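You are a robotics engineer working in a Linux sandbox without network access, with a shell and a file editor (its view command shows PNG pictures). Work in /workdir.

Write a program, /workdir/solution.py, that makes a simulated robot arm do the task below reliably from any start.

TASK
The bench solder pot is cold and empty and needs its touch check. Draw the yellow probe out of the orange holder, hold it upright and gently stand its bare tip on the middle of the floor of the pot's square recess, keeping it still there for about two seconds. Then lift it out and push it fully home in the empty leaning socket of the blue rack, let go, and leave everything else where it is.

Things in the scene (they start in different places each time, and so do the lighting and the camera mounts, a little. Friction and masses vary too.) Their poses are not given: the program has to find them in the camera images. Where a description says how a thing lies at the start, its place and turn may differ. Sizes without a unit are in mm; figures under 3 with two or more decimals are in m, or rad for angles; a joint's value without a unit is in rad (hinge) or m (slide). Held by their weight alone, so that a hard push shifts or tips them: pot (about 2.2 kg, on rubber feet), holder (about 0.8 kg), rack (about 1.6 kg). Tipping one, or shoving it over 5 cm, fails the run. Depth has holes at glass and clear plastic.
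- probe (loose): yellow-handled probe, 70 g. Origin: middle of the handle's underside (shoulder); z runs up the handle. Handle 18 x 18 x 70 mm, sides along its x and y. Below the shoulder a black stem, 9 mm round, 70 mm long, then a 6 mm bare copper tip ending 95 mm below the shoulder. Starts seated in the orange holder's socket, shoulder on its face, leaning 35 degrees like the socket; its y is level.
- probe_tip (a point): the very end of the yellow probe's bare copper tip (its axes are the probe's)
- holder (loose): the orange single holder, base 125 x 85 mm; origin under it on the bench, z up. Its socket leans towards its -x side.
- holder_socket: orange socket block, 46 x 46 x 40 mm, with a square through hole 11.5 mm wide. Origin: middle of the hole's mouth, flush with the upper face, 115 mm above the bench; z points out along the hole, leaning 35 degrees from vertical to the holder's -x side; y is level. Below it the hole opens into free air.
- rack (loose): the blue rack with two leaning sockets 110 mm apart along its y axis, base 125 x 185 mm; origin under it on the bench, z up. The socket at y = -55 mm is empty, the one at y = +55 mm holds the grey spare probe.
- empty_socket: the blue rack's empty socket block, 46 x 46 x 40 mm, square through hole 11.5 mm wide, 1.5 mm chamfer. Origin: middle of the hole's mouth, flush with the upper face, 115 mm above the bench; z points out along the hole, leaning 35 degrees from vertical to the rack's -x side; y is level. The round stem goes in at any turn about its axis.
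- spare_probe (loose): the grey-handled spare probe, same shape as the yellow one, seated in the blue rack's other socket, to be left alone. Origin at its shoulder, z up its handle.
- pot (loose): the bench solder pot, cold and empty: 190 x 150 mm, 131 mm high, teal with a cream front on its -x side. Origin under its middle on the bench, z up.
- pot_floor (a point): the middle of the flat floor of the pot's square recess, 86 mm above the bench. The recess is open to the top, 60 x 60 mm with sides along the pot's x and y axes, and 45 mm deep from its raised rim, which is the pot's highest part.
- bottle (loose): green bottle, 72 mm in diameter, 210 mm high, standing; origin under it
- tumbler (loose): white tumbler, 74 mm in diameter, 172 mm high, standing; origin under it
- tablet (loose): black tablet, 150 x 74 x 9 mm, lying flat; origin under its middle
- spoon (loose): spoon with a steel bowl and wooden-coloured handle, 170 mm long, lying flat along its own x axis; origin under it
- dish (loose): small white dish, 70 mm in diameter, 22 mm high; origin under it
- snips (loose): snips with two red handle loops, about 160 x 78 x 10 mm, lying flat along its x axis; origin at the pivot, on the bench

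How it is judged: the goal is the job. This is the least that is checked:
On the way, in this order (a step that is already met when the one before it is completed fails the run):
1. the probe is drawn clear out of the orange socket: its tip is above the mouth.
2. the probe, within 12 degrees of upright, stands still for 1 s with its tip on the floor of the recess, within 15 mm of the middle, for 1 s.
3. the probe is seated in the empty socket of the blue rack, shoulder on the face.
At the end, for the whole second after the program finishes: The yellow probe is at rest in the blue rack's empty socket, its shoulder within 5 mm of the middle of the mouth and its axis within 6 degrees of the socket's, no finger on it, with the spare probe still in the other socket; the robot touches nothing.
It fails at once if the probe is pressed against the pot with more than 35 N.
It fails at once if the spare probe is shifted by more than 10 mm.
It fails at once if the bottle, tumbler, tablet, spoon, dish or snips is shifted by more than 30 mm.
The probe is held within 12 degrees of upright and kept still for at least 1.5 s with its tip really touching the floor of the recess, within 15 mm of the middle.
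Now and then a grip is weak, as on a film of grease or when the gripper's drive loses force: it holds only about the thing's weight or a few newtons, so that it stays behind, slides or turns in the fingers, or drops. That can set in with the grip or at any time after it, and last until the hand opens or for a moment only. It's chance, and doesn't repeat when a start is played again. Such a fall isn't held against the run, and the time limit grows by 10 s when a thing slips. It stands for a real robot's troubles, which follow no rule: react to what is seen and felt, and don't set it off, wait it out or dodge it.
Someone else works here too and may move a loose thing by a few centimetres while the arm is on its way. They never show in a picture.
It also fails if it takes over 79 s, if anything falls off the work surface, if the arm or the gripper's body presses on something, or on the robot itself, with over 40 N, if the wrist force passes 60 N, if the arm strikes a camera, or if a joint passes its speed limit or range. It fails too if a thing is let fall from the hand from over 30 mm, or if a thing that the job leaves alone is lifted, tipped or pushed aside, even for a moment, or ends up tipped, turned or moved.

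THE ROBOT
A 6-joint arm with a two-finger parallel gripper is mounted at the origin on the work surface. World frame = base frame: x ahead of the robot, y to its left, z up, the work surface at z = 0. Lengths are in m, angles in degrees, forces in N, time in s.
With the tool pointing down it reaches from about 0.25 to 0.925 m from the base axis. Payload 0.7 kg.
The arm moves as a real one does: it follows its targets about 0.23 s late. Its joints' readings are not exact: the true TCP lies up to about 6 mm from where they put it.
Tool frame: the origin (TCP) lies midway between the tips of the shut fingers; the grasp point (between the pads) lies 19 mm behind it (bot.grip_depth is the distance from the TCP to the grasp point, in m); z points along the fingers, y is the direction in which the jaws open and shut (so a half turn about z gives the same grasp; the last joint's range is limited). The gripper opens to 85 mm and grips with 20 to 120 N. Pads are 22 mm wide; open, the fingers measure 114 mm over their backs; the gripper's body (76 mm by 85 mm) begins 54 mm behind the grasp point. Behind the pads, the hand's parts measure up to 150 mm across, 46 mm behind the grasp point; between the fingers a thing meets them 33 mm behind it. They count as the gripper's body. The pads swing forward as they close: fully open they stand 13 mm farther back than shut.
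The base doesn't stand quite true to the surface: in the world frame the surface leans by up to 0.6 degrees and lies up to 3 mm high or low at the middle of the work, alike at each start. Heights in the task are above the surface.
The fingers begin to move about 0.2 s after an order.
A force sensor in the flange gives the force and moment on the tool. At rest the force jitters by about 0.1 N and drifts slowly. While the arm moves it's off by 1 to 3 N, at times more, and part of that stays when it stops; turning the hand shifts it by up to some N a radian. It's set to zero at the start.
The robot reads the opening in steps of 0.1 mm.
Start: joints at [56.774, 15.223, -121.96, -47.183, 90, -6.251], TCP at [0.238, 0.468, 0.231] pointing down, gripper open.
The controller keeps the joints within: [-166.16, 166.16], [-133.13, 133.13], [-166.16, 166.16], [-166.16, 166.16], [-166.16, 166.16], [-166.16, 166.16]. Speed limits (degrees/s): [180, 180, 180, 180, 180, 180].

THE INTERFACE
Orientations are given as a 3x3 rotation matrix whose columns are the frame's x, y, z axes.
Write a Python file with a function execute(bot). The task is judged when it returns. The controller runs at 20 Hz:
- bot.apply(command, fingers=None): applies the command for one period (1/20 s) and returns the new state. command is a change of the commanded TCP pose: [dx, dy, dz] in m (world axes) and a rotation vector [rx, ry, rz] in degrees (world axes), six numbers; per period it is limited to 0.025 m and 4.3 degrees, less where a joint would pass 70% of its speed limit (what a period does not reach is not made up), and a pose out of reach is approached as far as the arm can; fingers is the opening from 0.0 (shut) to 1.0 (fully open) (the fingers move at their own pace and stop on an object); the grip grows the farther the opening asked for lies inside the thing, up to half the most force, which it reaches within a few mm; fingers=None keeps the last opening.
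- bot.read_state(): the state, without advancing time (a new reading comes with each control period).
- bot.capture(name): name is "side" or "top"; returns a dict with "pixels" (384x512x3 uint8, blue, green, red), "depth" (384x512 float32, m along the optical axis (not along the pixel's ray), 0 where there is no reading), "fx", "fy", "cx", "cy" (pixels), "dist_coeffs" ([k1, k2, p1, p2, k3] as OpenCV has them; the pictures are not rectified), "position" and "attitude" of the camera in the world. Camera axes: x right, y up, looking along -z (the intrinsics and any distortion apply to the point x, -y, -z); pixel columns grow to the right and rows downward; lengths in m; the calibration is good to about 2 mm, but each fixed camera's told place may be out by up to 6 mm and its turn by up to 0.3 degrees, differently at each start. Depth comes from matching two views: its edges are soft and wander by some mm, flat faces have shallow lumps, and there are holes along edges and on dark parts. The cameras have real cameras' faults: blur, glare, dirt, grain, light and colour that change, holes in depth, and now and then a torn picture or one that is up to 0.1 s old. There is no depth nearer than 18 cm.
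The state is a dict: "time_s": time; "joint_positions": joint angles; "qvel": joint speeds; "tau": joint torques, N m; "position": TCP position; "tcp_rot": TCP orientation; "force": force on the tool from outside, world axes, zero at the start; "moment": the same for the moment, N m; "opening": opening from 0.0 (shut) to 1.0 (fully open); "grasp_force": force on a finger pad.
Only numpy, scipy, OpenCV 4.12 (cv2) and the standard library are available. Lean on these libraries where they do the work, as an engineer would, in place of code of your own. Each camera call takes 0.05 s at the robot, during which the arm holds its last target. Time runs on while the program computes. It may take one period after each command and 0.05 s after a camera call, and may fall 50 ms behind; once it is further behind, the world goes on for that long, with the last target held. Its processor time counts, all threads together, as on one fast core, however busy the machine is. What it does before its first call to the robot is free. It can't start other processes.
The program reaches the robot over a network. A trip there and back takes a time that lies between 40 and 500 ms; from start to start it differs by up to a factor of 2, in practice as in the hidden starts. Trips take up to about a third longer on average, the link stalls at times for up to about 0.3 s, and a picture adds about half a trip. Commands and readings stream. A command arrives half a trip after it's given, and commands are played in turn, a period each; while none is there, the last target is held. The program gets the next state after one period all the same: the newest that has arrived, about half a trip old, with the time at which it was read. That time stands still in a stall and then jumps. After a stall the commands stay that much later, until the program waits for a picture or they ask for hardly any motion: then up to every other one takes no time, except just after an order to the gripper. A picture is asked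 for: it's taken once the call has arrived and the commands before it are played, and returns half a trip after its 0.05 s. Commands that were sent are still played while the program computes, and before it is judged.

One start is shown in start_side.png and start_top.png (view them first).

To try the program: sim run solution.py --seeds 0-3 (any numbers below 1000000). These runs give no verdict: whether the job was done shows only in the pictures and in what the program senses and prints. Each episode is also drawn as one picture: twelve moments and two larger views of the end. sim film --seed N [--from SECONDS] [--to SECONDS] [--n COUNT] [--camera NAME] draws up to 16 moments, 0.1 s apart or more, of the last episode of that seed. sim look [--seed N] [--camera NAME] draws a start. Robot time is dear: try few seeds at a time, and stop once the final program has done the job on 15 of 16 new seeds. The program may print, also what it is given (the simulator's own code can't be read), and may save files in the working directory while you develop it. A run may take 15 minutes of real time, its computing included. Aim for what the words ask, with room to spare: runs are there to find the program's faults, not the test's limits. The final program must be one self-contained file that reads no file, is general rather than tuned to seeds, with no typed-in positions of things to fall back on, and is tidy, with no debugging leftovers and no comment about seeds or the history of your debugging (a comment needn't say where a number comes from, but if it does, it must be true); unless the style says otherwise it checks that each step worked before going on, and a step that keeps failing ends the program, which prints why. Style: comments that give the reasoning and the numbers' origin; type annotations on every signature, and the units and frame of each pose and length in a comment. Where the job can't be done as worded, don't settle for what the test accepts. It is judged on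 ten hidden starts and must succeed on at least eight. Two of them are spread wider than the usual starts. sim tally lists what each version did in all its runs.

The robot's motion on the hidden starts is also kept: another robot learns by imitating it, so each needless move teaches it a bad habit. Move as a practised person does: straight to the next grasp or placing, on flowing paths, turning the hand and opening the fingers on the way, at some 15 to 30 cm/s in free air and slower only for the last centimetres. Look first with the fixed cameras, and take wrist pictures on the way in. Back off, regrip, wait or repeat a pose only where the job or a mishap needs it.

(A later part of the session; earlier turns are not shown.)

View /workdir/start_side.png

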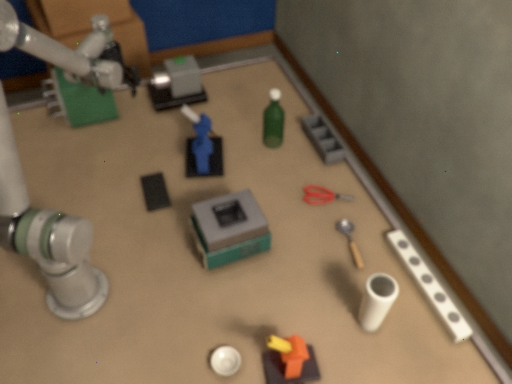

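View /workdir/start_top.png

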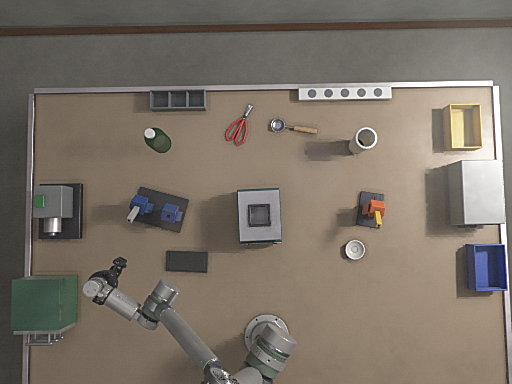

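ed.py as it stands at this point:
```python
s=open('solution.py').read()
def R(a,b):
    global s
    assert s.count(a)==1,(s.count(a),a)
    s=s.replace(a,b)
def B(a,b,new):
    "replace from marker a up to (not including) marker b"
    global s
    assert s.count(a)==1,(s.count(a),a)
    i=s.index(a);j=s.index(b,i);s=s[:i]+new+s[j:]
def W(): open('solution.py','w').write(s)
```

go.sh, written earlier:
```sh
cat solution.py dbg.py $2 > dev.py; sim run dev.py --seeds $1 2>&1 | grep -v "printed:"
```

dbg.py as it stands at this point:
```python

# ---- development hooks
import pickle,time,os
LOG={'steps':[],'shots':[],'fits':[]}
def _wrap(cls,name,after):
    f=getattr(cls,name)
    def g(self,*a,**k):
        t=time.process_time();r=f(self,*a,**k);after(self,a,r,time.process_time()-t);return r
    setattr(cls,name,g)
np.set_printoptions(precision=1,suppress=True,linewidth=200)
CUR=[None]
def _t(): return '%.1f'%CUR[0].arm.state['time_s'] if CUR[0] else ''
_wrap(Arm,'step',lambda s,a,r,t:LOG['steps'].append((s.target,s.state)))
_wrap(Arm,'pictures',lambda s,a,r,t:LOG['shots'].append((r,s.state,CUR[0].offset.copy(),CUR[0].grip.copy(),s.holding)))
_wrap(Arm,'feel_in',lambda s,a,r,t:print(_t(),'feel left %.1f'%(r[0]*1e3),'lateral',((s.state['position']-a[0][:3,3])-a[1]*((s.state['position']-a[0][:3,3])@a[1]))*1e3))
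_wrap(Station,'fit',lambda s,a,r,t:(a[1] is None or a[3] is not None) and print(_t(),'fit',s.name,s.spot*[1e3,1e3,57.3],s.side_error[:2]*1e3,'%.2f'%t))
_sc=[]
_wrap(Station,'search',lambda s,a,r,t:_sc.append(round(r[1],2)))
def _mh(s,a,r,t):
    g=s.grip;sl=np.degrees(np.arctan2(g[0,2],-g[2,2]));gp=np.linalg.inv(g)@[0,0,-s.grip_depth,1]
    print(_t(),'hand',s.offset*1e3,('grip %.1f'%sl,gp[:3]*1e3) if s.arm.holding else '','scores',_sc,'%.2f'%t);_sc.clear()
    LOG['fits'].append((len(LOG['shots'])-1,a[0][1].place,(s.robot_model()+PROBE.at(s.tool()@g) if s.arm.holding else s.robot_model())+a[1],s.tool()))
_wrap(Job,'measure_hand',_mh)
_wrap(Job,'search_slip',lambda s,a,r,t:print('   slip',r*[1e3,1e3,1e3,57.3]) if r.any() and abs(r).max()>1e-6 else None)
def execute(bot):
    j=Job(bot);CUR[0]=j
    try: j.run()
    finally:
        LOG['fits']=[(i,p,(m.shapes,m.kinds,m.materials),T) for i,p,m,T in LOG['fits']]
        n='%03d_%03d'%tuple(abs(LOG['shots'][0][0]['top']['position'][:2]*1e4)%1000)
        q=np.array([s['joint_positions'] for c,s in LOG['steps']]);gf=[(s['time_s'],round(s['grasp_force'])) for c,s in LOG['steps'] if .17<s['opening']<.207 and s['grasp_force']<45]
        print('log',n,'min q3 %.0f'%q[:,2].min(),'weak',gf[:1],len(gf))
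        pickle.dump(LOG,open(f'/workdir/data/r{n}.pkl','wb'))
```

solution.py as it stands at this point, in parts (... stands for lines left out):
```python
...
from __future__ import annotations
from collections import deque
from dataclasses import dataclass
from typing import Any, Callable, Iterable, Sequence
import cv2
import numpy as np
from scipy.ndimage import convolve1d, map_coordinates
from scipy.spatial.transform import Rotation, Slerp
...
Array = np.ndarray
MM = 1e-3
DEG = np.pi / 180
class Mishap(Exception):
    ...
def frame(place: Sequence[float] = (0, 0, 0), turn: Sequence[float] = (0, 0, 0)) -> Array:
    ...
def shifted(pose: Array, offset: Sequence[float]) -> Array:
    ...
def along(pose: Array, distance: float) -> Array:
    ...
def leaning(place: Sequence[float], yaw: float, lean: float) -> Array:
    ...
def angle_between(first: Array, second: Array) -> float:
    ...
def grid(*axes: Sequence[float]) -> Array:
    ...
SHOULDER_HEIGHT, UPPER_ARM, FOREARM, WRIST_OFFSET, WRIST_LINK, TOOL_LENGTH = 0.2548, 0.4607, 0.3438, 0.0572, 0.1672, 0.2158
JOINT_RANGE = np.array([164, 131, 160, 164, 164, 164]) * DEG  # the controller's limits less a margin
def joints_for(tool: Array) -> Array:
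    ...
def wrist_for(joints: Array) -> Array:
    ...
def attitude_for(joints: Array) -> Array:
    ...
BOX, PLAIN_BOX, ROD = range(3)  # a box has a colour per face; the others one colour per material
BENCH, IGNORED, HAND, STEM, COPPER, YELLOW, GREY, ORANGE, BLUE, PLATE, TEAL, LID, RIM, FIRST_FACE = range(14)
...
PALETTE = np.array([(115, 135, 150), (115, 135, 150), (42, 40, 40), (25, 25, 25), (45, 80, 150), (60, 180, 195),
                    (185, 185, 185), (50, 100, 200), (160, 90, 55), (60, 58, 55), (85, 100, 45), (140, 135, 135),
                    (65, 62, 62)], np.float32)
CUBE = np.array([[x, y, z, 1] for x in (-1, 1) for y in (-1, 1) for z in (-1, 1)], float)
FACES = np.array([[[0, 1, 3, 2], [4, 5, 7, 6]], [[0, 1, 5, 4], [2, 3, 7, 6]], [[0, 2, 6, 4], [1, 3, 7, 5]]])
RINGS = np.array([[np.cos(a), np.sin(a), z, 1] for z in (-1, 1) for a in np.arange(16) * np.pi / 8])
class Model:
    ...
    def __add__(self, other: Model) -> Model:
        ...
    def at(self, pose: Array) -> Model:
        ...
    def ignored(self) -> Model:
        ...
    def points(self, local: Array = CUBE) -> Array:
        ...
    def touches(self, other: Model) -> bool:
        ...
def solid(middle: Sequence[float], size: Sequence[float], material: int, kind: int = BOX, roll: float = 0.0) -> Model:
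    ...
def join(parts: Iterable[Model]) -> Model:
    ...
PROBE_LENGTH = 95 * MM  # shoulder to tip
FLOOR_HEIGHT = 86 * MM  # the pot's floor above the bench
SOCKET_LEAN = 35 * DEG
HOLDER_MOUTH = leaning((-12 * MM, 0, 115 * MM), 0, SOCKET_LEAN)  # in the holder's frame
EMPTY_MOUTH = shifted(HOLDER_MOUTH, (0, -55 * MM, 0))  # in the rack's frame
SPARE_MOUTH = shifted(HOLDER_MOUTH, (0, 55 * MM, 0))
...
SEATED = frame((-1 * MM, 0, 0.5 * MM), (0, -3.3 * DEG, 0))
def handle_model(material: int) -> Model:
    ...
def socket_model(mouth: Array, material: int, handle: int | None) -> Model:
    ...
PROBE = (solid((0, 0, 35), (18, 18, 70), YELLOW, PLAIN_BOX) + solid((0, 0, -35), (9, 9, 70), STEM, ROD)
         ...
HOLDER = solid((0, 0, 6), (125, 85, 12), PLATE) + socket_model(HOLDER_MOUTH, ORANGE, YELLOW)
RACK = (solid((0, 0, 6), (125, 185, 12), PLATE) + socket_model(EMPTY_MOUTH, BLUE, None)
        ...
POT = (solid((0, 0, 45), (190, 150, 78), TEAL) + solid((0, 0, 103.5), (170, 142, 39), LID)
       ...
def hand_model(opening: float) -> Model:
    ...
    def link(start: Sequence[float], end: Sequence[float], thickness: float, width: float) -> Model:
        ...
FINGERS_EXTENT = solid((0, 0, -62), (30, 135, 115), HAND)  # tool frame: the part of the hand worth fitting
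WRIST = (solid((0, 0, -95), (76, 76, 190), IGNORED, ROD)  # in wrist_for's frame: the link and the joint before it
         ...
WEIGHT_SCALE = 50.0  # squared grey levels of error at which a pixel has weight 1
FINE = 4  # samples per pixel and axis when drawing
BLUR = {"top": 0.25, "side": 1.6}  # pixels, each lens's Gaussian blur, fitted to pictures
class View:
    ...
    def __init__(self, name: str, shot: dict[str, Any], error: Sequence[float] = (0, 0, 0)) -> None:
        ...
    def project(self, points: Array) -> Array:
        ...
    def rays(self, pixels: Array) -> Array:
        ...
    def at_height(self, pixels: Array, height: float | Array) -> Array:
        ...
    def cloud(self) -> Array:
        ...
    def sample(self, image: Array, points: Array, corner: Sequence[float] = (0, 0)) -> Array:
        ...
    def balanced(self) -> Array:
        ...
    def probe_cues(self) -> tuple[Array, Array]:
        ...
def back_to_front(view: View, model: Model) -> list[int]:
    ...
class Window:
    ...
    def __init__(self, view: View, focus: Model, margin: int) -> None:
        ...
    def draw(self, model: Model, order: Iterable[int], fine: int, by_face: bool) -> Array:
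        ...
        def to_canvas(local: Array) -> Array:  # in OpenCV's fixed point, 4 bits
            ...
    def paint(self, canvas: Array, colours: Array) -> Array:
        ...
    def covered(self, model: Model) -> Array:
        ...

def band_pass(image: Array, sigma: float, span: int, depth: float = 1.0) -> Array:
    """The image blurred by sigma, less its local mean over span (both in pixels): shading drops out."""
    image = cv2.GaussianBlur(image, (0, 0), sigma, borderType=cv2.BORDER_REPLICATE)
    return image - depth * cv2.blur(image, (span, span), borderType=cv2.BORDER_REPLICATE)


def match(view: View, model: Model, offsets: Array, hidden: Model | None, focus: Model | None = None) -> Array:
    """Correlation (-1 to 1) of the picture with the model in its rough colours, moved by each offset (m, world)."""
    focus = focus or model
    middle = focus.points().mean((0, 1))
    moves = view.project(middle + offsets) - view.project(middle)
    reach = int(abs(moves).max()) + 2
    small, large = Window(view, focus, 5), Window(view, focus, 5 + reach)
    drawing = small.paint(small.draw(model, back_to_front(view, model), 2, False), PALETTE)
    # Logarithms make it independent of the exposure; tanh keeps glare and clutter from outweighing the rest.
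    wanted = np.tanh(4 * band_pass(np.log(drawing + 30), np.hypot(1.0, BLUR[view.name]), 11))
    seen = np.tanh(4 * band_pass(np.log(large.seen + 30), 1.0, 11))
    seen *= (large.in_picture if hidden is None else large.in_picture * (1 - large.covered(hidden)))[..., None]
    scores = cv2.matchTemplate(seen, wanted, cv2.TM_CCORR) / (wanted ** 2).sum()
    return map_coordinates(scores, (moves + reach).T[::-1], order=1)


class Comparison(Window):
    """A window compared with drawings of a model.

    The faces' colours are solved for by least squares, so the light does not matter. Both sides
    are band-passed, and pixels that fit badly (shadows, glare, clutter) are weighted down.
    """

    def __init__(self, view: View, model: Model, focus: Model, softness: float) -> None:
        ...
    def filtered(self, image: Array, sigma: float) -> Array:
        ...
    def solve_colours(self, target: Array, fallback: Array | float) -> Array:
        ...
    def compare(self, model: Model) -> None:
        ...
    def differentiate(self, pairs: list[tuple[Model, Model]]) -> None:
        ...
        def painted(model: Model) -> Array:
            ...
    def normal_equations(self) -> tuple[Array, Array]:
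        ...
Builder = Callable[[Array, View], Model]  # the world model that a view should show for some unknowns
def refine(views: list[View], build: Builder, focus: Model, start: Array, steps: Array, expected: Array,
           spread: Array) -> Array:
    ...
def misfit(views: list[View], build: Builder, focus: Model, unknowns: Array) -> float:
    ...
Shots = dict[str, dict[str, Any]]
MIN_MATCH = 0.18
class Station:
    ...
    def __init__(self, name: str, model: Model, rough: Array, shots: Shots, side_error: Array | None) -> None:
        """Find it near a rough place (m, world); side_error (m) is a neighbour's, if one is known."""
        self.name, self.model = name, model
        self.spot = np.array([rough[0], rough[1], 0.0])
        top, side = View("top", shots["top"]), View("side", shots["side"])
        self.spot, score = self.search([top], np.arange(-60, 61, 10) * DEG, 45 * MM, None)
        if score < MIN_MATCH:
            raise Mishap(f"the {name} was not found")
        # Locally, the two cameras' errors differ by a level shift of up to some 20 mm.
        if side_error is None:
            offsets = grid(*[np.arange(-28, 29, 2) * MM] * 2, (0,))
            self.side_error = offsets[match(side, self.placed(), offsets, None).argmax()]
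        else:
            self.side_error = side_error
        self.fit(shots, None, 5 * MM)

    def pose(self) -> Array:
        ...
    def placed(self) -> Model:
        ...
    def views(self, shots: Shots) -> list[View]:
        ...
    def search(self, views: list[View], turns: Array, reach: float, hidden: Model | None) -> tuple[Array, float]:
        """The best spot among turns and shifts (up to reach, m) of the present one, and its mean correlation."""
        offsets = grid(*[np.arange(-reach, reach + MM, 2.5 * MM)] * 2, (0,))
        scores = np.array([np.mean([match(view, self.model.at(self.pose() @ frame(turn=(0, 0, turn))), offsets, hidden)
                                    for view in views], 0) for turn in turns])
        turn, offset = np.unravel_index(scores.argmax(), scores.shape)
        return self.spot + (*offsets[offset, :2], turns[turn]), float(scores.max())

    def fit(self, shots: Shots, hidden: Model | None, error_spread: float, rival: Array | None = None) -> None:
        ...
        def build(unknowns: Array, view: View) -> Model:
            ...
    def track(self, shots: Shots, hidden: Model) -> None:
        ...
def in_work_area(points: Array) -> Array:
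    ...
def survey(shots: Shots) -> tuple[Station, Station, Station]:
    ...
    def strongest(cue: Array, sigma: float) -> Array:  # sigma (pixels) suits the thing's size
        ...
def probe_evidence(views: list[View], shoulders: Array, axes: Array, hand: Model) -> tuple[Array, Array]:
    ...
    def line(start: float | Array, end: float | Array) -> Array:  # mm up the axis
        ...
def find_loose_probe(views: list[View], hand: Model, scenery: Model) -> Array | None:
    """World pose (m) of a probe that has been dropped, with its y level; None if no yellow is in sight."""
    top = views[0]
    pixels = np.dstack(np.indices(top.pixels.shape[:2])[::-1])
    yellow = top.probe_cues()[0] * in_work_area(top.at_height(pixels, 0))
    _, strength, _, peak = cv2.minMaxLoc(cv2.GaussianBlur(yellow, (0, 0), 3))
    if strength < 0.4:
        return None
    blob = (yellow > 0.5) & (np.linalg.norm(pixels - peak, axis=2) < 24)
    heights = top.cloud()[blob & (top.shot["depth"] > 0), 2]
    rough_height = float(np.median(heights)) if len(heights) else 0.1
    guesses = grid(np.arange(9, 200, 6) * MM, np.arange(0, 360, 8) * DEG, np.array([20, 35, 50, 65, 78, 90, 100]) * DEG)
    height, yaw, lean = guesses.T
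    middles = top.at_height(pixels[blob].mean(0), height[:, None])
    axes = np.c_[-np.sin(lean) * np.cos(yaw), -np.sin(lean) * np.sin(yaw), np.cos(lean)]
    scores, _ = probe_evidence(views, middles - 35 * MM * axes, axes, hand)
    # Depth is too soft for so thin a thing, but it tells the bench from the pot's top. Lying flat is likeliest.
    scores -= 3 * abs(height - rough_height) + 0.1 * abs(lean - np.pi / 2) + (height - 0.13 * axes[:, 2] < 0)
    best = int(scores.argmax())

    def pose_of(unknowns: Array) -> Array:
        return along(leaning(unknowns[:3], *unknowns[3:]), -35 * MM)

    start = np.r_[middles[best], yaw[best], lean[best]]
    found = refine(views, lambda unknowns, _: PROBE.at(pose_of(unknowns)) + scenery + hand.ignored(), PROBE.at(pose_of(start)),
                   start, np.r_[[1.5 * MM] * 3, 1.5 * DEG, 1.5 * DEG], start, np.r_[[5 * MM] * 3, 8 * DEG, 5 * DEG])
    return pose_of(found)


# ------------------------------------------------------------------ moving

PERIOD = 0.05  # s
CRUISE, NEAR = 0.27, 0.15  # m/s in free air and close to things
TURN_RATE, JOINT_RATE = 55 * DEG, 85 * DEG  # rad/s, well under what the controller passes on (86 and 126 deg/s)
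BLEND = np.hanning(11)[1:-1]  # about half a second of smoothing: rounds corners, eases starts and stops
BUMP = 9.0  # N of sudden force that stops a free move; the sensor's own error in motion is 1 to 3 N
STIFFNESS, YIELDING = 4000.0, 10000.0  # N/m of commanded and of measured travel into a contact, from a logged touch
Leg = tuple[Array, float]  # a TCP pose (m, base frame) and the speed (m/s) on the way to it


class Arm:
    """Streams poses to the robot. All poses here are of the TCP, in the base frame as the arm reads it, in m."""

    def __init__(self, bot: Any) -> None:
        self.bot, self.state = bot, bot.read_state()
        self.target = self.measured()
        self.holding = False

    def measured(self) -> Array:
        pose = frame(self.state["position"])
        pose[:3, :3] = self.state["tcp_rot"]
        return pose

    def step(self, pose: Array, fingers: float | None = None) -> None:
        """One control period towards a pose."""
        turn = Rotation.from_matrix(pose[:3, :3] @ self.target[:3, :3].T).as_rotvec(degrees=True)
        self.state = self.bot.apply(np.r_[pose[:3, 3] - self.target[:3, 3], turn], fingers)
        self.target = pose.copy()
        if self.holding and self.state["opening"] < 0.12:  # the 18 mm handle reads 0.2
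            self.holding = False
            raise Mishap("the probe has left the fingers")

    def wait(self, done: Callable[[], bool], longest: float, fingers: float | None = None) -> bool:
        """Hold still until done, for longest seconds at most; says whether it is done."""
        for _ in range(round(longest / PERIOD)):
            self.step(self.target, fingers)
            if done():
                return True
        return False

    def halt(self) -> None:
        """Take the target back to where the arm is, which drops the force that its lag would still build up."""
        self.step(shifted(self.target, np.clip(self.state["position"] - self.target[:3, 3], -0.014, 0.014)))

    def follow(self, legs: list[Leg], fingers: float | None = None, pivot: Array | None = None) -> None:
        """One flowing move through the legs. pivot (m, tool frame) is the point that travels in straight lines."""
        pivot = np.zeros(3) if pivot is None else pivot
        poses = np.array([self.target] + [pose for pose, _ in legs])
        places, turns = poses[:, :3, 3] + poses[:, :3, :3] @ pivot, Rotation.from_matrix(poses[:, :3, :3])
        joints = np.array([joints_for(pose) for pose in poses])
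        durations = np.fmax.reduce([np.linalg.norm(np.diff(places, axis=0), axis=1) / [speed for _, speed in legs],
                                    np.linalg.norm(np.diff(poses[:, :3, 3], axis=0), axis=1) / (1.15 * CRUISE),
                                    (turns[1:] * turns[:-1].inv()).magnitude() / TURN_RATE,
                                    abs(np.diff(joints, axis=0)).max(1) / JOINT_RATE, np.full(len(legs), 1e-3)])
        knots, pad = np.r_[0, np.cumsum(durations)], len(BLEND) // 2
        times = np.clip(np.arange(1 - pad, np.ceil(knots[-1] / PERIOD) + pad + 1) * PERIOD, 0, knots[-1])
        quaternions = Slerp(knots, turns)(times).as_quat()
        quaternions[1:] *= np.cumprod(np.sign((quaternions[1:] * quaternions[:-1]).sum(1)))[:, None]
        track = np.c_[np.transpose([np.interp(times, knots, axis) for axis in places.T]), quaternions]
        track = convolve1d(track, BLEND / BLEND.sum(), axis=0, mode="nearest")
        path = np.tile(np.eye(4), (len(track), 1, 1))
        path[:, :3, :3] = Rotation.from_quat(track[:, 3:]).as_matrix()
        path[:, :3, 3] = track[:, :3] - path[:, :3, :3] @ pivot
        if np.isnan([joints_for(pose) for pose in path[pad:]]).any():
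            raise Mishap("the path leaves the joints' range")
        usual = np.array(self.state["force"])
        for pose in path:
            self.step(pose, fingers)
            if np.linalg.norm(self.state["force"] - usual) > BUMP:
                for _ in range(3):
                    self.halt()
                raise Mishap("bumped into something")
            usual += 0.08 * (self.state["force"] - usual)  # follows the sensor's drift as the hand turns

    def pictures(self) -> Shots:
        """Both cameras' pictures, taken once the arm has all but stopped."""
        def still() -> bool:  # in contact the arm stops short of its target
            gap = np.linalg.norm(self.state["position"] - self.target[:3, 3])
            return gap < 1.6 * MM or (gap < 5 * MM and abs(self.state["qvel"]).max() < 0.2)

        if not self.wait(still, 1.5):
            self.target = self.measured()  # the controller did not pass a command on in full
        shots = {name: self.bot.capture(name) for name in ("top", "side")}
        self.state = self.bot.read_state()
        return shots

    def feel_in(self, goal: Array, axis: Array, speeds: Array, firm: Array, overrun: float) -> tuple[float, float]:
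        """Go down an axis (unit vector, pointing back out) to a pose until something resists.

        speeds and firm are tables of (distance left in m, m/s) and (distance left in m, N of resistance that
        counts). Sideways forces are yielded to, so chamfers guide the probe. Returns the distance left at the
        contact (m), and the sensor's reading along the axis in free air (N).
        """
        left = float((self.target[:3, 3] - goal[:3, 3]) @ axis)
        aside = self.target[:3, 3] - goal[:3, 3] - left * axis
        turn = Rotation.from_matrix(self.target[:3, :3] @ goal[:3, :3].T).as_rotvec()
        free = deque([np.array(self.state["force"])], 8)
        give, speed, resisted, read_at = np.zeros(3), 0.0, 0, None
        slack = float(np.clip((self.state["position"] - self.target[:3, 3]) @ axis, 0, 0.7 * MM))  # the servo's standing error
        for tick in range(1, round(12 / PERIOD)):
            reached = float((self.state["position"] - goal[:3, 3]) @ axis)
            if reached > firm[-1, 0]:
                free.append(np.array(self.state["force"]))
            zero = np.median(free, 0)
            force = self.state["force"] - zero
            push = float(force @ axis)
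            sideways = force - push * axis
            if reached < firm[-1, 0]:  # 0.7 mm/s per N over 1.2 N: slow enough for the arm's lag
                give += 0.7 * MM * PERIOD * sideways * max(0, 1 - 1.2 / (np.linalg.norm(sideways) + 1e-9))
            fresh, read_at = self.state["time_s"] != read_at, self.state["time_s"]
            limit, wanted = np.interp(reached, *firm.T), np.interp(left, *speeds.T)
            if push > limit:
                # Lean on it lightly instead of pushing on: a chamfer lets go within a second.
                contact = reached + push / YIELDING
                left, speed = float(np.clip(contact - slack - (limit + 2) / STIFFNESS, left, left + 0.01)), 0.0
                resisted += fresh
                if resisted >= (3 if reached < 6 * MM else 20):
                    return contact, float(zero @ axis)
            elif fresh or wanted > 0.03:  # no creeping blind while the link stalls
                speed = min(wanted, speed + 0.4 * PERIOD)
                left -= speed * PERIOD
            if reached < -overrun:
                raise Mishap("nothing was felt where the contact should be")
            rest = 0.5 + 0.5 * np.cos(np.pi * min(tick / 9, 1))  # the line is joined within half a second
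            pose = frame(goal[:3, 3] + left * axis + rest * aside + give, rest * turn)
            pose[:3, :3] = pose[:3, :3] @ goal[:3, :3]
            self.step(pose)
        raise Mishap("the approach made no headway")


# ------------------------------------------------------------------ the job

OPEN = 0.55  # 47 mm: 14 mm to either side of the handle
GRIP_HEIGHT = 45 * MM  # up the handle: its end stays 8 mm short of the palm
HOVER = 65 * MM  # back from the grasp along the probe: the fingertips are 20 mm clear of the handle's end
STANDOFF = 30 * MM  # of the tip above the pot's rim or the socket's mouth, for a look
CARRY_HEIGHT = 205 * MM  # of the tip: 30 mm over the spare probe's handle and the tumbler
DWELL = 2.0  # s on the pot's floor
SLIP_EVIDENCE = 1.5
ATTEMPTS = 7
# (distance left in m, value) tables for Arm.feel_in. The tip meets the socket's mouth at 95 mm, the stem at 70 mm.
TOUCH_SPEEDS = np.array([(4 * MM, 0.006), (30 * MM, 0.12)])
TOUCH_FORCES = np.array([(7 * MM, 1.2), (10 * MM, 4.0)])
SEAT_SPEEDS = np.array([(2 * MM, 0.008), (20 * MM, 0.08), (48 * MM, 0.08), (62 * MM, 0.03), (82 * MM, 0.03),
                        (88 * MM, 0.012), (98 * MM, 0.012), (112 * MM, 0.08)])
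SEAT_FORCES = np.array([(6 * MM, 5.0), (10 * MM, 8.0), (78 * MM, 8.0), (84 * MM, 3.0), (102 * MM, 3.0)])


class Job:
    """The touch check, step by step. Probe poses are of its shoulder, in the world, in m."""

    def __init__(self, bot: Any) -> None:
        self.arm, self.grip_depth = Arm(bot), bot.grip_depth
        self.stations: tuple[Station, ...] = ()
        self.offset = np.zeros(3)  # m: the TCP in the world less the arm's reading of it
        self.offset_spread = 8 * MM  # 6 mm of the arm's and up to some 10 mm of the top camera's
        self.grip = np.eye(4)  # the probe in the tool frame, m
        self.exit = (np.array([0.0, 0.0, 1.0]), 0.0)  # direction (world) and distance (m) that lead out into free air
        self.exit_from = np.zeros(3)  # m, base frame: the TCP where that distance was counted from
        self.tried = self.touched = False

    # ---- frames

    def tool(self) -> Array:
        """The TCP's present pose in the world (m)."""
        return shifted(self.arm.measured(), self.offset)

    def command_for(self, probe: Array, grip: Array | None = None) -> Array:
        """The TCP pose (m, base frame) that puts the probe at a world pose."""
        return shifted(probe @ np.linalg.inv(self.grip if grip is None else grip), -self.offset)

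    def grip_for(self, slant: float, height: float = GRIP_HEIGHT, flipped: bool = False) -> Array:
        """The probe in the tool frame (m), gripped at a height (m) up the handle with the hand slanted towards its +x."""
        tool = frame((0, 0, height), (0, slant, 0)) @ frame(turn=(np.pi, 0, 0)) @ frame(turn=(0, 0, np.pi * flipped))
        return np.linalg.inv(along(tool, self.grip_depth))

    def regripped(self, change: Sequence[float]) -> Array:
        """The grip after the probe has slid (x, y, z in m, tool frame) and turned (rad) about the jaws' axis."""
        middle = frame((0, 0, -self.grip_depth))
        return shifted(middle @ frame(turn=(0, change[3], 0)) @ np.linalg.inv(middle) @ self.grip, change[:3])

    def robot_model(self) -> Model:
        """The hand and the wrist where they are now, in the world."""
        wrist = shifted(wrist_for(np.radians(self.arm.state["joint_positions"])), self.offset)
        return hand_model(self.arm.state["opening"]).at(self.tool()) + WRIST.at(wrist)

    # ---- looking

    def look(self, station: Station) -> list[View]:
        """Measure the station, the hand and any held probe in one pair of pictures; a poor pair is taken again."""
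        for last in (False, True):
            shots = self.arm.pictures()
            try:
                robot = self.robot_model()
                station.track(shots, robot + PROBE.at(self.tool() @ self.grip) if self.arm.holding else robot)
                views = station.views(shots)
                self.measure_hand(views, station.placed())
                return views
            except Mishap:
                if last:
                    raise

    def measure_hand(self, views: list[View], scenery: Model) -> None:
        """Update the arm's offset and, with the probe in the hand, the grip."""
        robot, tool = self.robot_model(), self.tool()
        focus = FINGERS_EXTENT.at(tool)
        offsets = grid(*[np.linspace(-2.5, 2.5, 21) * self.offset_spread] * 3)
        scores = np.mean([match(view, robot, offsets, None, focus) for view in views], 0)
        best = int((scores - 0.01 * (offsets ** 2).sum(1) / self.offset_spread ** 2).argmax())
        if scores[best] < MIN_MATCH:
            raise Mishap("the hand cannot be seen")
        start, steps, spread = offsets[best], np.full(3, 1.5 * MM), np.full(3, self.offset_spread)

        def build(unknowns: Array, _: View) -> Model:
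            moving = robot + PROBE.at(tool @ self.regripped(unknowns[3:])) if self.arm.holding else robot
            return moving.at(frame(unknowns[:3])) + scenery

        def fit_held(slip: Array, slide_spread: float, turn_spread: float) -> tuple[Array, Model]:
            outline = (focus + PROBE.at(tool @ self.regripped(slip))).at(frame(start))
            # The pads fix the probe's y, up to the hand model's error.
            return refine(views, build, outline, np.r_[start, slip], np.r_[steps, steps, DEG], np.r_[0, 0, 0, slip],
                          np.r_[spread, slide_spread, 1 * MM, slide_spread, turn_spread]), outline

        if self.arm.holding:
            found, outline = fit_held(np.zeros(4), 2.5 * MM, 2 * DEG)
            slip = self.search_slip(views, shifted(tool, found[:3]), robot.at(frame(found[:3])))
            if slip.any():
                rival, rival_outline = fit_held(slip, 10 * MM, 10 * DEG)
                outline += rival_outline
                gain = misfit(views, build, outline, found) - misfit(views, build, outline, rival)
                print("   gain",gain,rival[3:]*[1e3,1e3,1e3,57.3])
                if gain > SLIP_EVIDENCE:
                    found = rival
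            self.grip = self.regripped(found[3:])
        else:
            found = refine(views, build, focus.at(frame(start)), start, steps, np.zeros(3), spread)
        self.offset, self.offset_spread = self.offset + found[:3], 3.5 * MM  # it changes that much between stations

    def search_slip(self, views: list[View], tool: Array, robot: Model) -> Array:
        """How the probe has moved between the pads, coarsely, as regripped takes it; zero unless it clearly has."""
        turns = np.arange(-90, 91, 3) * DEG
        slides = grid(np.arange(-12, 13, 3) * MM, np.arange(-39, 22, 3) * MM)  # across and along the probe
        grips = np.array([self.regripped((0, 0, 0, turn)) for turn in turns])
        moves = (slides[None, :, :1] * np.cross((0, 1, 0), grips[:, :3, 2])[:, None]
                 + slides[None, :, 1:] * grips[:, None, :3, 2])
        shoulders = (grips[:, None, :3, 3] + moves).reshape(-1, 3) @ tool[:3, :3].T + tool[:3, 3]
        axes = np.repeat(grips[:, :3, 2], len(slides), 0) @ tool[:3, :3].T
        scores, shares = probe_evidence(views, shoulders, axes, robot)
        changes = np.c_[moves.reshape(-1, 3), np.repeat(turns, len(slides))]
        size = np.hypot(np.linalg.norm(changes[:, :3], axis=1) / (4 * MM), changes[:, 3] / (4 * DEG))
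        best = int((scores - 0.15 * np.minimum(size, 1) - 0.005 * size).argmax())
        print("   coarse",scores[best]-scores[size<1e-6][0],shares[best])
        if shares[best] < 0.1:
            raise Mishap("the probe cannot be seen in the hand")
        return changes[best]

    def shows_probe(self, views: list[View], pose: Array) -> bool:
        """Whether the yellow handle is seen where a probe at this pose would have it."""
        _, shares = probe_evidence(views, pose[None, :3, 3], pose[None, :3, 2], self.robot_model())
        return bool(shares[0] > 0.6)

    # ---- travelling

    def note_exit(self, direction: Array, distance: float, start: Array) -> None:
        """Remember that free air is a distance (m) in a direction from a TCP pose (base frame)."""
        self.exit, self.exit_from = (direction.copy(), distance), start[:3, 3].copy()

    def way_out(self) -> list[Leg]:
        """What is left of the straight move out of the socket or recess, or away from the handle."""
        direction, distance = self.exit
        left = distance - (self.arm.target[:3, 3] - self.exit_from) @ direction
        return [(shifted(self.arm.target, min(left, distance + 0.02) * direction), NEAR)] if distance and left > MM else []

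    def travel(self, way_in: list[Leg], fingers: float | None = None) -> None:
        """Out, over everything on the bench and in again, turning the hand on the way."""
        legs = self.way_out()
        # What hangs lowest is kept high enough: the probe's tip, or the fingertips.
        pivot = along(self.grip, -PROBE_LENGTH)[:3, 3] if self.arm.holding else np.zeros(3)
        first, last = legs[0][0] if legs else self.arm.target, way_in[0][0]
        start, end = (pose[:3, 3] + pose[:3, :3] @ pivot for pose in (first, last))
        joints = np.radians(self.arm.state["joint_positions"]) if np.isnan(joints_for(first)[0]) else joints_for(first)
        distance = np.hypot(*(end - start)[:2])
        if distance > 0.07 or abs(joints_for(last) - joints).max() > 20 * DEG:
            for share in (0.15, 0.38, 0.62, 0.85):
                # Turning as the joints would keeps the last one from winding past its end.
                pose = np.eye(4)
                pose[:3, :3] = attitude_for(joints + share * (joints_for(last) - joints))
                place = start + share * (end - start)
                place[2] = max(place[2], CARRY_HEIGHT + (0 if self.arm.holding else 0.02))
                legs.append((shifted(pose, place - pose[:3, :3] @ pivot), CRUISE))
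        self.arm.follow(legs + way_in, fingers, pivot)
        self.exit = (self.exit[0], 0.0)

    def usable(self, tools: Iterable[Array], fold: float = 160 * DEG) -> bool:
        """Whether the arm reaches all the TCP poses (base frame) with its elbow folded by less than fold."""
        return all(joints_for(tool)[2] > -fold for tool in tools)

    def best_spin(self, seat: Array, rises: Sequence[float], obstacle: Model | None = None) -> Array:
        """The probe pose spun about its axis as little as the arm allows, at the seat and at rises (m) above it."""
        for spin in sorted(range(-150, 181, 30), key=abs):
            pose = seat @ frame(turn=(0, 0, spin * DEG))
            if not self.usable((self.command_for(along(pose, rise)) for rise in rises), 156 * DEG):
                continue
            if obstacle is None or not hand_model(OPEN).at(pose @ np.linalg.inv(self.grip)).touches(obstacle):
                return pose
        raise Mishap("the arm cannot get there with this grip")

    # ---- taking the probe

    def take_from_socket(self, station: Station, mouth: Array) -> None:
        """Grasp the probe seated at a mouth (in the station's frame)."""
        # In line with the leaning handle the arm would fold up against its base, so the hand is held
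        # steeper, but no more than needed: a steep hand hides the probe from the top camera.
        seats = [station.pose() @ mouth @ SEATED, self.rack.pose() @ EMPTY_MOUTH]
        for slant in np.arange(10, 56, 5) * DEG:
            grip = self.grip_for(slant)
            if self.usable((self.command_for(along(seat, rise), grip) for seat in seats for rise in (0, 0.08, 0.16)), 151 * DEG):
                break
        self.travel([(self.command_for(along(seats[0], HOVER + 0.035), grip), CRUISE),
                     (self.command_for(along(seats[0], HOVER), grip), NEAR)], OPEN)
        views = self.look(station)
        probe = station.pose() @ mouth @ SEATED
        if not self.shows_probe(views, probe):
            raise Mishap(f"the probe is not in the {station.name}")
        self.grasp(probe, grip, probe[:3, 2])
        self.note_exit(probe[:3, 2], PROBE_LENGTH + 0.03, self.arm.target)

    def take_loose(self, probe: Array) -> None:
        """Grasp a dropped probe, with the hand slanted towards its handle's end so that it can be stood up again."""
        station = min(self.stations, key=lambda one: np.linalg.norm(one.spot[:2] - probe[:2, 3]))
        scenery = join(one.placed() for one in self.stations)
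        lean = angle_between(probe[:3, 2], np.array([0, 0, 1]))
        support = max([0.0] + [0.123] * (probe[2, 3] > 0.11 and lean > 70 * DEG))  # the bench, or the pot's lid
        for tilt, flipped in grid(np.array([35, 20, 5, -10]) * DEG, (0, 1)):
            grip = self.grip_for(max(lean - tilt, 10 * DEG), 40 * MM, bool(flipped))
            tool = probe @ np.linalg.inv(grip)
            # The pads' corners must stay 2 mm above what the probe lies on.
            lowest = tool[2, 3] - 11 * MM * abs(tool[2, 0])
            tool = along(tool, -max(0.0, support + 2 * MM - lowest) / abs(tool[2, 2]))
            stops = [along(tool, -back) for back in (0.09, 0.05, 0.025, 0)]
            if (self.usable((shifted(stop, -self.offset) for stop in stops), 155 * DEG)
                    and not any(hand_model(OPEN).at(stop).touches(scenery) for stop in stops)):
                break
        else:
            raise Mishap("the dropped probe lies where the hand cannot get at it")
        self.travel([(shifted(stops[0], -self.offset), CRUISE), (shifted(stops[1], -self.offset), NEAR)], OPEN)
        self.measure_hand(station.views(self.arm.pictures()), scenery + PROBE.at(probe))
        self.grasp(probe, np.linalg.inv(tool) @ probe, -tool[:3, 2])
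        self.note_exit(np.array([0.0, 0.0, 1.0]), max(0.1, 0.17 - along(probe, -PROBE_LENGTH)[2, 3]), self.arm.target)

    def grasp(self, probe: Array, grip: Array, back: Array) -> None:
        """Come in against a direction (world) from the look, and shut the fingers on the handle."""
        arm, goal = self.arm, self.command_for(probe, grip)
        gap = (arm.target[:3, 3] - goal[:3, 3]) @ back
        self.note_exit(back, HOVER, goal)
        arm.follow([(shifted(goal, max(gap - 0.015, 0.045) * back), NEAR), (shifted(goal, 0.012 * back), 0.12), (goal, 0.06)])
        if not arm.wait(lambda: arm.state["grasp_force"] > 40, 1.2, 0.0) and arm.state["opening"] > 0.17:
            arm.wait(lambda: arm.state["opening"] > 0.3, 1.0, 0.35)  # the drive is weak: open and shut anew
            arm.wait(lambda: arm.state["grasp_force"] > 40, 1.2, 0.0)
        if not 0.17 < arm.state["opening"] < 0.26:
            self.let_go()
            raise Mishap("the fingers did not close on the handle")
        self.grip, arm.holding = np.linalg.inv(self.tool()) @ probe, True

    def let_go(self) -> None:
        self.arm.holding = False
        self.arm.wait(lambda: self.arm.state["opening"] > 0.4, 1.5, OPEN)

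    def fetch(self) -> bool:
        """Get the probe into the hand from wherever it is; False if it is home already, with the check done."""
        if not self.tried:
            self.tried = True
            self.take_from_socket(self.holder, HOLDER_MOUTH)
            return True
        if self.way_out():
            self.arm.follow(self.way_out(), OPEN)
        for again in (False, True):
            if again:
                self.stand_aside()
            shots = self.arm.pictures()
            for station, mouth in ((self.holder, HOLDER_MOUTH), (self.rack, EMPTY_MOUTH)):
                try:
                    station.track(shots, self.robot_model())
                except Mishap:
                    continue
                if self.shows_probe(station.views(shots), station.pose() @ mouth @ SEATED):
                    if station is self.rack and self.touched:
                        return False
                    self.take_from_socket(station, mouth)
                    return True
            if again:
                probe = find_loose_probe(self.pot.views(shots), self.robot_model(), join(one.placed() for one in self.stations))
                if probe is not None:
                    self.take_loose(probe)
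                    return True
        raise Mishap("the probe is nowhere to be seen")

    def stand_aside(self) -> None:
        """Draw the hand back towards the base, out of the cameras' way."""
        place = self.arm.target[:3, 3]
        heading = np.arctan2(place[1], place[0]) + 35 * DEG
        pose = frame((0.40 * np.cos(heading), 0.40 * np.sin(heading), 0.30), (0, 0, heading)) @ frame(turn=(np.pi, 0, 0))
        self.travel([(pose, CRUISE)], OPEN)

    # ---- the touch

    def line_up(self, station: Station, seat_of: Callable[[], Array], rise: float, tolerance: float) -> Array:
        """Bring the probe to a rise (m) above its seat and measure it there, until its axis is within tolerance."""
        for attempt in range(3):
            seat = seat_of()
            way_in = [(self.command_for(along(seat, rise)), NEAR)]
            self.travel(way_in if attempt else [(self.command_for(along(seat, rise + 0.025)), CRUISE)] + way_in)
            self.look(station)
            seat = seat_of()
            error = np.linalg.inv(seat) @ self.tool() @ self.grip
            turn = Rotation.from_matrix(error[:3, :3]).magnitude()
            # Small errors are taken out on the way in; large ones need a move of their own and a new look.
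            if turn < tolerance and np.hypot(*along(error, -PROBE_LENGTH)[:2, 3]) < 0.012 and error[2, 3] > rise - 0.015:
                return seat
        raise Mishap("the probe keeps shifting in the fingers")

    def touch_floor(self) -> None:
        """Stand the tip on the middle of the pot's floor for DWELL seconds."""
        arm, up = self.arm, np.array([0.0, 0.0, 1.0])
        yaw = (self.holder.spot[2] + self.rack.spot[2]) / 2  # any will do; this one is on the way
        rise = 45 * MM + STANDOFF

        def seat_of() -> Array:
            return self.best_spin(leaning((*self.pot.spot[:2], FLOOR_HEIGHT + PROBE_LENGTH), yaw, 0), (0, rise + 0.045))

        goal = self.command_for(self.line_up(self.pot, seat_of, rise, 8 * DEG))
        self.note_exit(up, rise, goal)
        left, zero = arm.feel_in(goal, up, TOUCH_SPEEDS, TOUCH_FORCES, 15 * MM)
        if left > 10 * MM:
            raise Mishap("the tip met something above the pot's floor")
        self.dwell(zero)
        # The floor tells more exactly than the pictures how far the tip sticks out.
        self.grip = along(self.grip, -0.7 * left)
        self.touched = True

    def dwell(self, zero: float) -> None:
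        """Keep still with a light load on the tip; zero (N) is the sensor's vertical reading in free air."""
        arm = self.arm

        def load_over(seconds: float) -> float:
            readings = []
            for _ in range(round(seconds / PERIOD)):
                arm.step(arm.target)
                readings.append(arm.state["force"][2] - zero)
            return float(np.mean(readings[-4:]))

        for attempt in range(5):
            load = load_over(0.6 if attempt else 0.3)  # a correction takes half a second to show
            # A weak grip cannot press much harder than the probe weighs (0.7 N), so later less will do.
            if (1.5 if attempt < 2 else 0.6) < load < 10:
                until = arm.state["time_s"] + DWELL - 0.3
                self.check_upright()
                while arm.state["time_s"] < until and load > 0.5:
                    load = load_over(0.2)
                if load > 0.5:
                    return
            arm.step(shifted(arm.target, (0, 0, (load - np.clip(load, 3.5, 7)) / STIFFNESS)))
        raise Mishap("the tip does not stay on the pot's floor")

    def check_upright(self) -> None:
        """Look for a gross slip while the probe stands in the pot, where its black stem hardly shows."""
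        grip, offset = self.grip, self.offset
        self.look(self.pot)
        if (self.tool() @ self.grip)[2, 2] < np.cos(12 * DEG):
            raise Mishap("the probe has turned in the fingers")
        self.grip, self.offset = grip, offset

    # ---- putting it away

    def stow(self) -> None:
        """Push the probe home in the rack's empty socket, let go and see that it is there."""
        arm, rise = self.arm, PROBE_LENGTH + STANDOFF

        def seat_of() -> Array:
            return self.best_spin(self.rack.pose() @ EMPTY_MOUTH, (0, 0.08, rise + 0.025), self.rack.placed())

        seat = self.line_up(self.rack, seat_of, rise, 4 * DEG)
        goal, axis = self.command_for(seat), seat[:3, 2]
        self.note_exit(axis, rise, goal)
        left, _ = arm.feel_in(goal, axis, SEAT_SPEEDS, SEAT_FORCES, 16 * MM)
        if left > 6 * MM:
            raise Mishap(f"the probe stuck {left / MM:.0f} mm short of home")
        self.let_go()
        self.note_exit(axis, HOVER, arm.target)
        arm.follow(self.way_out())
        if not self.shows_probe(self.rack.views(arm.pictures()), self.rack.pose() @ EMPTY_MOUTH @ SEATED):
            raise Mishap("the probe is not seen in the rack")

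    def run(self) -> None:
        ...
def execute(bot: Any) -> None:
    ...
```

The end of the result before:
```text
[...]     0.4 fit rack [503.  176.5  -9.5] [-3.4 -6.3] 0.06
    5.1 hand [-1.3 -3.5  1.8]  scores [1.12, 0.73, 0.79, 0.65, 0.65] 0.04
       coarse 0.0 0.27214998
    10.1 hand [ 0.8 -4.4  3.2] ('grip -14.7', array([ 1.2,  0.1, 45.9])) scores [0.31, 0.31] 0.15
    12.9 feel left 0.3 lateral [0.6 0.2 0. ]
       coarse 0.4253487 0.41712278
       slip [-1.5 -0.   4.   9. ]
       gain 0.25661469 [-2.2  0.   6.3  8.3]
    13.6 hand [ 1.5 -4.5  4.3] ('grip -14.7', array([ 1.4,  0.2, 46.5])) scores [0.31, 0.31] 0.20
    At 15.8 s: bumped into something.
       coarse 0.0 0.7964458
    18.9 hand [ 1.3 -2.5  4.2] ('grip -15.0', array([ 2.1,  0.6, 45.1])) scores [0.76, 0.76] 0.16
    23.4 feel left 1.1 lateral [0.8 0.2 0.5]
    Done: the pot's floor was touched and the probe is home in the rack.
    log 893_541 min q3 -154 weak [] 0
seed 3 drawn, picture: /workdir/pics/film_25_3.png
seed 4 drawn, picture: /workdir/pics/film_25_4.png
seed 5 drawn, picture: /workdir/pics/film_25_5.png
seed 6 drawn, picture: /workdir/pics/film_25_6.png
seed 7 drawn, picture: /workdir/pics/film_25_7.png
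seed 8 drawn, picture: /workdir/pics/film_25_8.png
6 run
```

```bash
cd /workdir; python3 - <<'E'
from ed import *
B("def match(view","class Comparison",'''def match(views: list[View], model: Model, offsets: Array, hidden: Model | None, focus: Model | None = None) -> Array:
    """How well the pictures show the model in its rough colours (about 1 at best), moved by each offset (m, world)."""
    focus = focus or model
    middle, agreement, possible = focus.points().mean((0, 1)), 0.0, 0.0
    for view in views:
        moves = view.project(middle + offsets) - view.project(middle)
        reach = int(abs(moves).max()) + 2
        small, large = Window(view, focus, 5), Window(view, focus, 5 + reach)
        drawing = small.paint(small.draw(model, back_to_front(view, model), 2, False), PALETTE)
        # Logarithms make it independent of the exposure; tanh keeps glare and clutter from outweighing the rest.
        wanted = np.tanh(4 * band_pass(np.log(drawing + 30), np.hypot(1.0, BLUR[view.name]), 11))
        seen = np.tanh(4 * band_pass(np.log(large.seen + 30), 1.0, 11))
        visible = np.float32(large.in_picture * (1 if hidden is None else 1 - large.covered(hidden)))
        places = (moves + reach).T[::-1]
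        agreement += map_coordinates(cv2.matchTemplate(seen * visible[..., None], wanted, cv2.TM_CCORR), places, order=1)
        # Hidden parts count a little, or hiding the whole model would be a perfect match.
        possible += map_coordinates(cv2.matchTemplate(0.8 * visible + 0.2, (wanted ** 2).sum(2), cv2.TM_CCORR), places, order=1)
    return agreement / possible


''')
R("match(side, self.placed()","match([side], self.placed()")
R("""np.array([np.mean([match(view, self.model.at(self.pose() @ frame(turn=(0, 0, turn))), offsets, hidden)
                                    for view in views], 0) for turn in turns])""","""np.array([match(views, self.model.at(self.pose() @ frame(turn=(0, 0, turn))), offsets, hidden)
                           for turn in turns])""")
R("and its mean correlation","and its match")
R("np.mean([match(view, robot, offsets, None, focus) for view in views], 0)","match(views, robot, offsets, None, focus)")
R("""        for pose in path:
            self.step(pose, fingers)
            if np.linalg.norm(self.state["force"] - usual) > BUMP:""","""        for tick, pose in enumerate(path):
            self.step(pose, fingers)
            # At first a contact may be letting go, which is no bump.
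            if np.linalg.norm(self.state["force"] - usual) > BUMP * (2 if tick < 16 else 1):""")
R("usual += 0.08 * (","usual += (0.25 if tick < 16 else 0.08) * (")
R("""        left = float((self.target[:3, 3] - goal[:3, 3]) @ axis)
""","""        # The servo stands a fraction of a millimetre off its target; aim off by as much.
        slack = np.clip(self.state["position"] - self.target[:3, 3], -0.7 * MM, 0.7 * MM)
        goal = shifted(goal, -slack)
        left = float((self.target[:3, 3] - goal[:3, 3]) @ axis)
""")
B("        slack = float(np.clip(","        for tick in range(1","")
R("""reached = float((self.state["position"] - goal[:3, 3]) @ axis)""","""reached = float((self.state["position"] - slack - goal[:3, 3]) @ axis)""")
R("contact - slack - (limit","contact - (limit")
R("fit_held(np.zeros(4), 2.5 * MM, 2 * DEG)","fit_held(np.zeros(4), 3 * MM, 2 * DEG)")
B("    def check_upright","    # ---- putting",'''    def handle_aside(self, side: View) -> float:
        """How far (m, across the side view) the yellow below the fingers lies from where the grip would have it."""
        probe = self.tool() @ self.grip
        middle, pixels = side.project(along(probe, 8 * MM)[:3, 3]), np.dstack(np.indices(side.pixels.shape[:2])[::-1])
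        down = side.project(along(probe, -2 * MM)[:3, 3]) - middle
        scale = 10 * MM / np.linalg.norm(down)  # m per pixel along the probe; about 0.7 of that across it
        across, below = np.moveaxis((pixels - middle) @ np.array([[down[1], down[0]], [-down[0], down[1]]]), -1, 0) * scale ** 2 / (10 * MM)
        yellow = side.probe_cues()[0] * (abs(across) < 0.045) * (abs(below) < 0.022)
        return 0.7 * float((yellow * across).sum() / yellow.sum()) if yellow.sum() > 5 else np.nan

''')
R("""                self.check_upright()
""","""                # In the recess the black stem does not show, but a turn of 8 degrees moves the shoulder by 5 mm.
                if not abs(self.handle_aside(self.pot.views(arm.pictures())[1]) - aside) < 5 * MM:
                    raise Mishap("the probe has turned in the fingers")
""")
R('''    def dwell(self, zero: float) -> None:
        """Keep still with a light load on the tip; zero (N) is the sensor's vertical reading in free air."""''','''    def dwell(self, zero: float, aside: float) -> None:
        """Keep still with a light load on the tip; the vertical force (N) and handle_aside (m) are those in free air."""''')
R("self.dwell(zero)","self.dwell(zero, aside)")
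R("""        goal = self.command_for(self.line_up(self.pot, seat_of, rise, 8 * DEG))
""","""        seat, views = self.line_up(self.pot, seat_of, rise, 8 * DEG)
        goal, aside = self.command_for(seat), self.handle_aside(views[1])
""")
R("tolerance: float) -> Array:","tolerance: float) -> tuple[Array, list[View]]:")
R("            self.look(station)\n            seat","            views = self.look(station)\n            seat")
R("                return seat\n","                return seat, views\n")
R("seat = self.line_up(self.rack","seat, _ = self.line_up(self.rack")
W()
s=open('dbg.py').read()
s=s.replace("def execute","_wrap(Job,'handle_aside',lambda s,a,r,t:print('   aside %.1f %.2f'%(r*1e3,t)))\ndef execute")
open('dbg.py','w').write(s)
E
cat > inj.py <<'E'
# fault injection for development: loosen or open the fingers behind the program's back
class Faulty:
    def __init__(s,bot,plan): s.b=bot;s.grip_depth=bot.grip_depth;s.plan=plan;s.t0=None;s.state='armed';s.n=0;s.last=None
    def read_state(s):return s.b.read_state()
    def capture(s,n):return s.b.capture(n)
    def apply(s,c,f=None):
        j=CUR[0];phase,delay,opening,ticks=s.plan
        if f is not None:s.last=f
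        if s.state=='armed' and (j.arm.holding if phase==0 else j.touched):
            s.n+=1
            if s.n>delay:s.state='on';s.n=0;print(_t(),'INJECT',s.plan)
        if s.state=='on':
            s.n+=1
            if s.n>ticks or (f is not None and f>.3):s.state='done';f=s.last
            else:f=opening
        return s.b.apply(c,f)
_ex=execute
def execute(bot):
    k=int(abs(bot.capture('top')['position'][0])*1e4)%1000
    _ex(Faulty(bot,PLANS[k]))
E
cat inj.py > i1.py; echo "PLANS={748:(0,0,.3,14),573:(0,32,.3,8),688:(1,25,.3,8),818:(0,34,.3,8)}" >> i1.py; bash go.sh 0-3 i1.py | grep -vE "coarse|slip|gain"
```

```text
seed 0: ran (31.03 s, 1.32 s of it while the program computed)
  peaks (forces smoothed over 0.04 s; joint_speed as a share of its limit): {'wrist_N': 9.93, 'joint_speed': 0.42}
    0.5 fit pot [671.5 -25.  -17.2] [-9.8 -1.1] 0.06
    0.5 fit holder [404.3 272.5   9. ] [-9.6 -4.8] 0.04
    0.5 fit rack [ 518.7 -185.6  -19.9] [-7.9 -0.3] 0.07
    3.3 hand [5.6 2.1 8.5]  scores [0.78, 0.51, 0.78, 0.71, 0.71] 0.05
    5.0 INJECT (0, 0, 0.3, 14)
    At 6.1 s: the probe has left the fingers.
    8.5 hand [5.9 1.5 8.9]  scores [0.7, 0.7, 0.7, 0.7] 0.04
    14.2 hand [ 6.6 -0.9  4.3] ('grip -30.5', array([-1.3,  0.4, 45.3])) scores [0.53, 0.51] 0.31
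       aside 2.4 0.01
    17.1 feel left -1.5 lateral [ 0.3 -0.1  0. ]
       aside 2.8 0.01
    22.5 hand [4.1 0.5 3.2] ('grip -30.1', array([-2.1,  0.7, 43.5])) scores [0.82, 0.82] 0.40
    27.6 feel left 0.1 lateral [ 0.5 -0.3  0.4]
    Done: the pot's floor was touched and the probe is home in the rack.
    log 748_350 min q3 -152 weak [(6.0167, 0)] 2
seed 1: stopped at 11.37 s: the program stopped with an error, or used up its computing time (11.37 s, 0.55 s of it while the program computed)
  peaks (forces smoothed over 0.04 s; joint_speed as a share of its limit): {'wrist_N': 2.01, 'joint_speed': 0.44}
    Traceback (most recent call last):
      File "/workdir/dev.py", line 1188, in execute
        _ex(Faulty(bot,PLANS[k]))
        ~~~^^^^^^^^^^^^^^^^^^^^^^
      File "/workdir/dev.py", line 1162, in execute
        try: j.run()
             ~~~~~^^
      File "/workdir/dev.py", line 1122, in run
        if self.arm.holding or self.fetch():
                               ~~~~~~~~~~^^
      File "/workdir/dev.py", line 1012, in fetch
        self.take_loose(probe)
        ~~~~~~~~~~~~~~~^^^^^^^
      File "/workdir/dev.py", line 951, in take_loose
        support = max([0.0] + [0.123] * (probe[2, 3] > 0.11 and lean > 70 * DEG))  # the bench, or the pot's lid
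                              ~~~~~~~~^~~~~~~~~~~~~~~~~~~~~~~~~~~~~~~~~~~~~~~~~~
    TypeError: can't multiply sequence by non-int of type 'numpy.bool'
    0.5 fit pot [451.2 124.7  15.3] [  4.  -16.5] 0.08
    0.5 fit holder [427.4 335.5  -3.2] [  3.8 -20.2] 0.04
    0.5 fit rack [ 573.1 -278.     1.5] [  3.8 -15.7] 0.08
    3.5 hand [-3.6  9.3  9.1]  scores [0.74, 0.63, 0.43, 0.7, 0.7] 0.04
    6.9 INJECT (0, 32, 0.3, 8)
    At 7.7 s: the probe has left the fingers.
    log 573_457 min q3 -145 weak [(7.6083, 0)] 1
seed 2: stopped at 18.92 s: the program stopped with an error, or used up its computing time (18.92 s, 0.81 s of it while the program computed)
  peaks (forces smoothed over 0.04 s; joint_speed as a share of its limit): {'wrist_N': 10.62, 'joint_speed': 0.38}
    Traceback (most recent call last):
      File "/workdir/dev.py", line 1188, in execute
        _ex(Faulty(bot,PLANS[k]))
        ~~~^^^^^^^^^^^^^^^^^^^^^^
      File "/workdir/dev.py", line 1162, in execute
        try: j.run()
             ~~~~~^^
      File "/workdir/dev.py", line 1122, in run
        if self.arm.holding or self.fetch():
                               ~~~~~~~~~~^^
      File "/workdir/dev.py", line 1012, in fetch
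        self.take_loose(probe)
        ~~~~~~~~~~~~~~~^^^^^^^
      File "/workdir/dev.py", line 951, in take_loose
        support = max([0.0] + [0.123] * (probe[2, 3] > 0.11 and lean > 70 * DEG))  # the bench, or the pot's lid
                              ~~~~~~~~^~~~~~~~~~~~~~~~~~~~~~~~~~~~~~~~~~~~~~~~~~
    TypeError: can't multiply sequence by non-int of type 'numpy.bool'
    0.4 fit pot [470.2  17.3 -13.7] [-1.5  5.1] 0.05
    0.4 fit holder [587.5 368.9 -18. ] [-3.2  3.7] 0.03
    0.4 fit rack [ 632.8 -246.1  -14. ] [-1.2  7.6] 0.08
    3.6 hand [9.2 1.9 3.4]  scores [0.86, 0.67, 0.76, 0.81, 0.81] 0.05
    8.9 hand [ 8.2 -0.1  3.6] ('grip -9.2', array([ 0.5,  0.6, 46.7])) scores [0.59, 0.59] 0.22
       aside -1.6 0.01
    11.1 feel left 2.5 lateral [ 0.5 -0.1  0. ]
       aside -1.7 0.01
    14.4 INJECT (1, 25, 0.3, 8)
    At 15.2 s: the probe has left the fingers.
    log 688_627 min q3 -135 weak [(15.1833, 0)] 1
seed 3: stopped at 11.76 s: the program stopped with an error, or used up its computing time (11.76 s, 0.55 s of it while the program computed)
  peaks (forces smoothed over 0.04 s; joint_speed as a share of its limit): {'wrist_N': 2.91, 'joint_speed': 0.41}; upsets: ['pot was moved 25 mm at 8.1 s']
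    Traceback (most recent call last):
      File "/workdir/dev.py", line 1188, in execute
        _ex(Faulty(bot,PLANS[k]))
        ~~~^^^^^^^^^^^^^^^^^^^^^^
      File "/workdir/dev.py", line 1162, in execute
        try: j.run()
             ~~~~~^^
      File "/workdir/dev.py", line 1122, in run
        if self.arm.holding or self.fetch():
                               ~~~~~~~~~~^^
      File "/workdir/dev.py", line 1012, in fetch
        self.take_loose(probe)
        ~~~~~~~~~~~~~~~^^^^^^^
      File "/workdir/dev.py", line 951, in take_loose
        support = max([0.0] + [0.123] * (probe[2, 3] > 0.11 and lean > 70 * DEG))  # the bench, or the pot's lid
                              ~~~~~~~~^~~~~~~~~~~~~~~~~~~~~~~~~~~~~~~~~~~~~~~~~~
    TypeError: can't multiply sequence by non-int of type 'numpy.bool'
    0.4 fit pot [502.4   8.8   2.9] [1.9 2.2] 0.08
    0.4 fit holder [436.3 297.6 -13.4] [ 0.2 -2.7] 0.06
    0.4 fit rack [ 559.9 -343.3    0.7] [0.9 5.8] 0.11
    3.6 hand [ 2.  -3.7  3.3]  scores [1.07, 0.76, 0.74, 0.9, 0.89] 0.04
    7.0 INJECT (0, 34, 0.3, 8)
    At 7.8 s: the probe has left the fingers.
    log 818_459 min q3 -143 weak [(7.7, 0)] 2
seed 0 drawn, picture: /workdir/pics/film_29_0.png
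seed 1 drawn, picture: /workdir/pics/film_29_1.png
seed 2 drawn, picture: /workdir/pics/film_29_2.png
seed 3 drawn, picture: /workdir/pics/film_29_3.png
4 run
```

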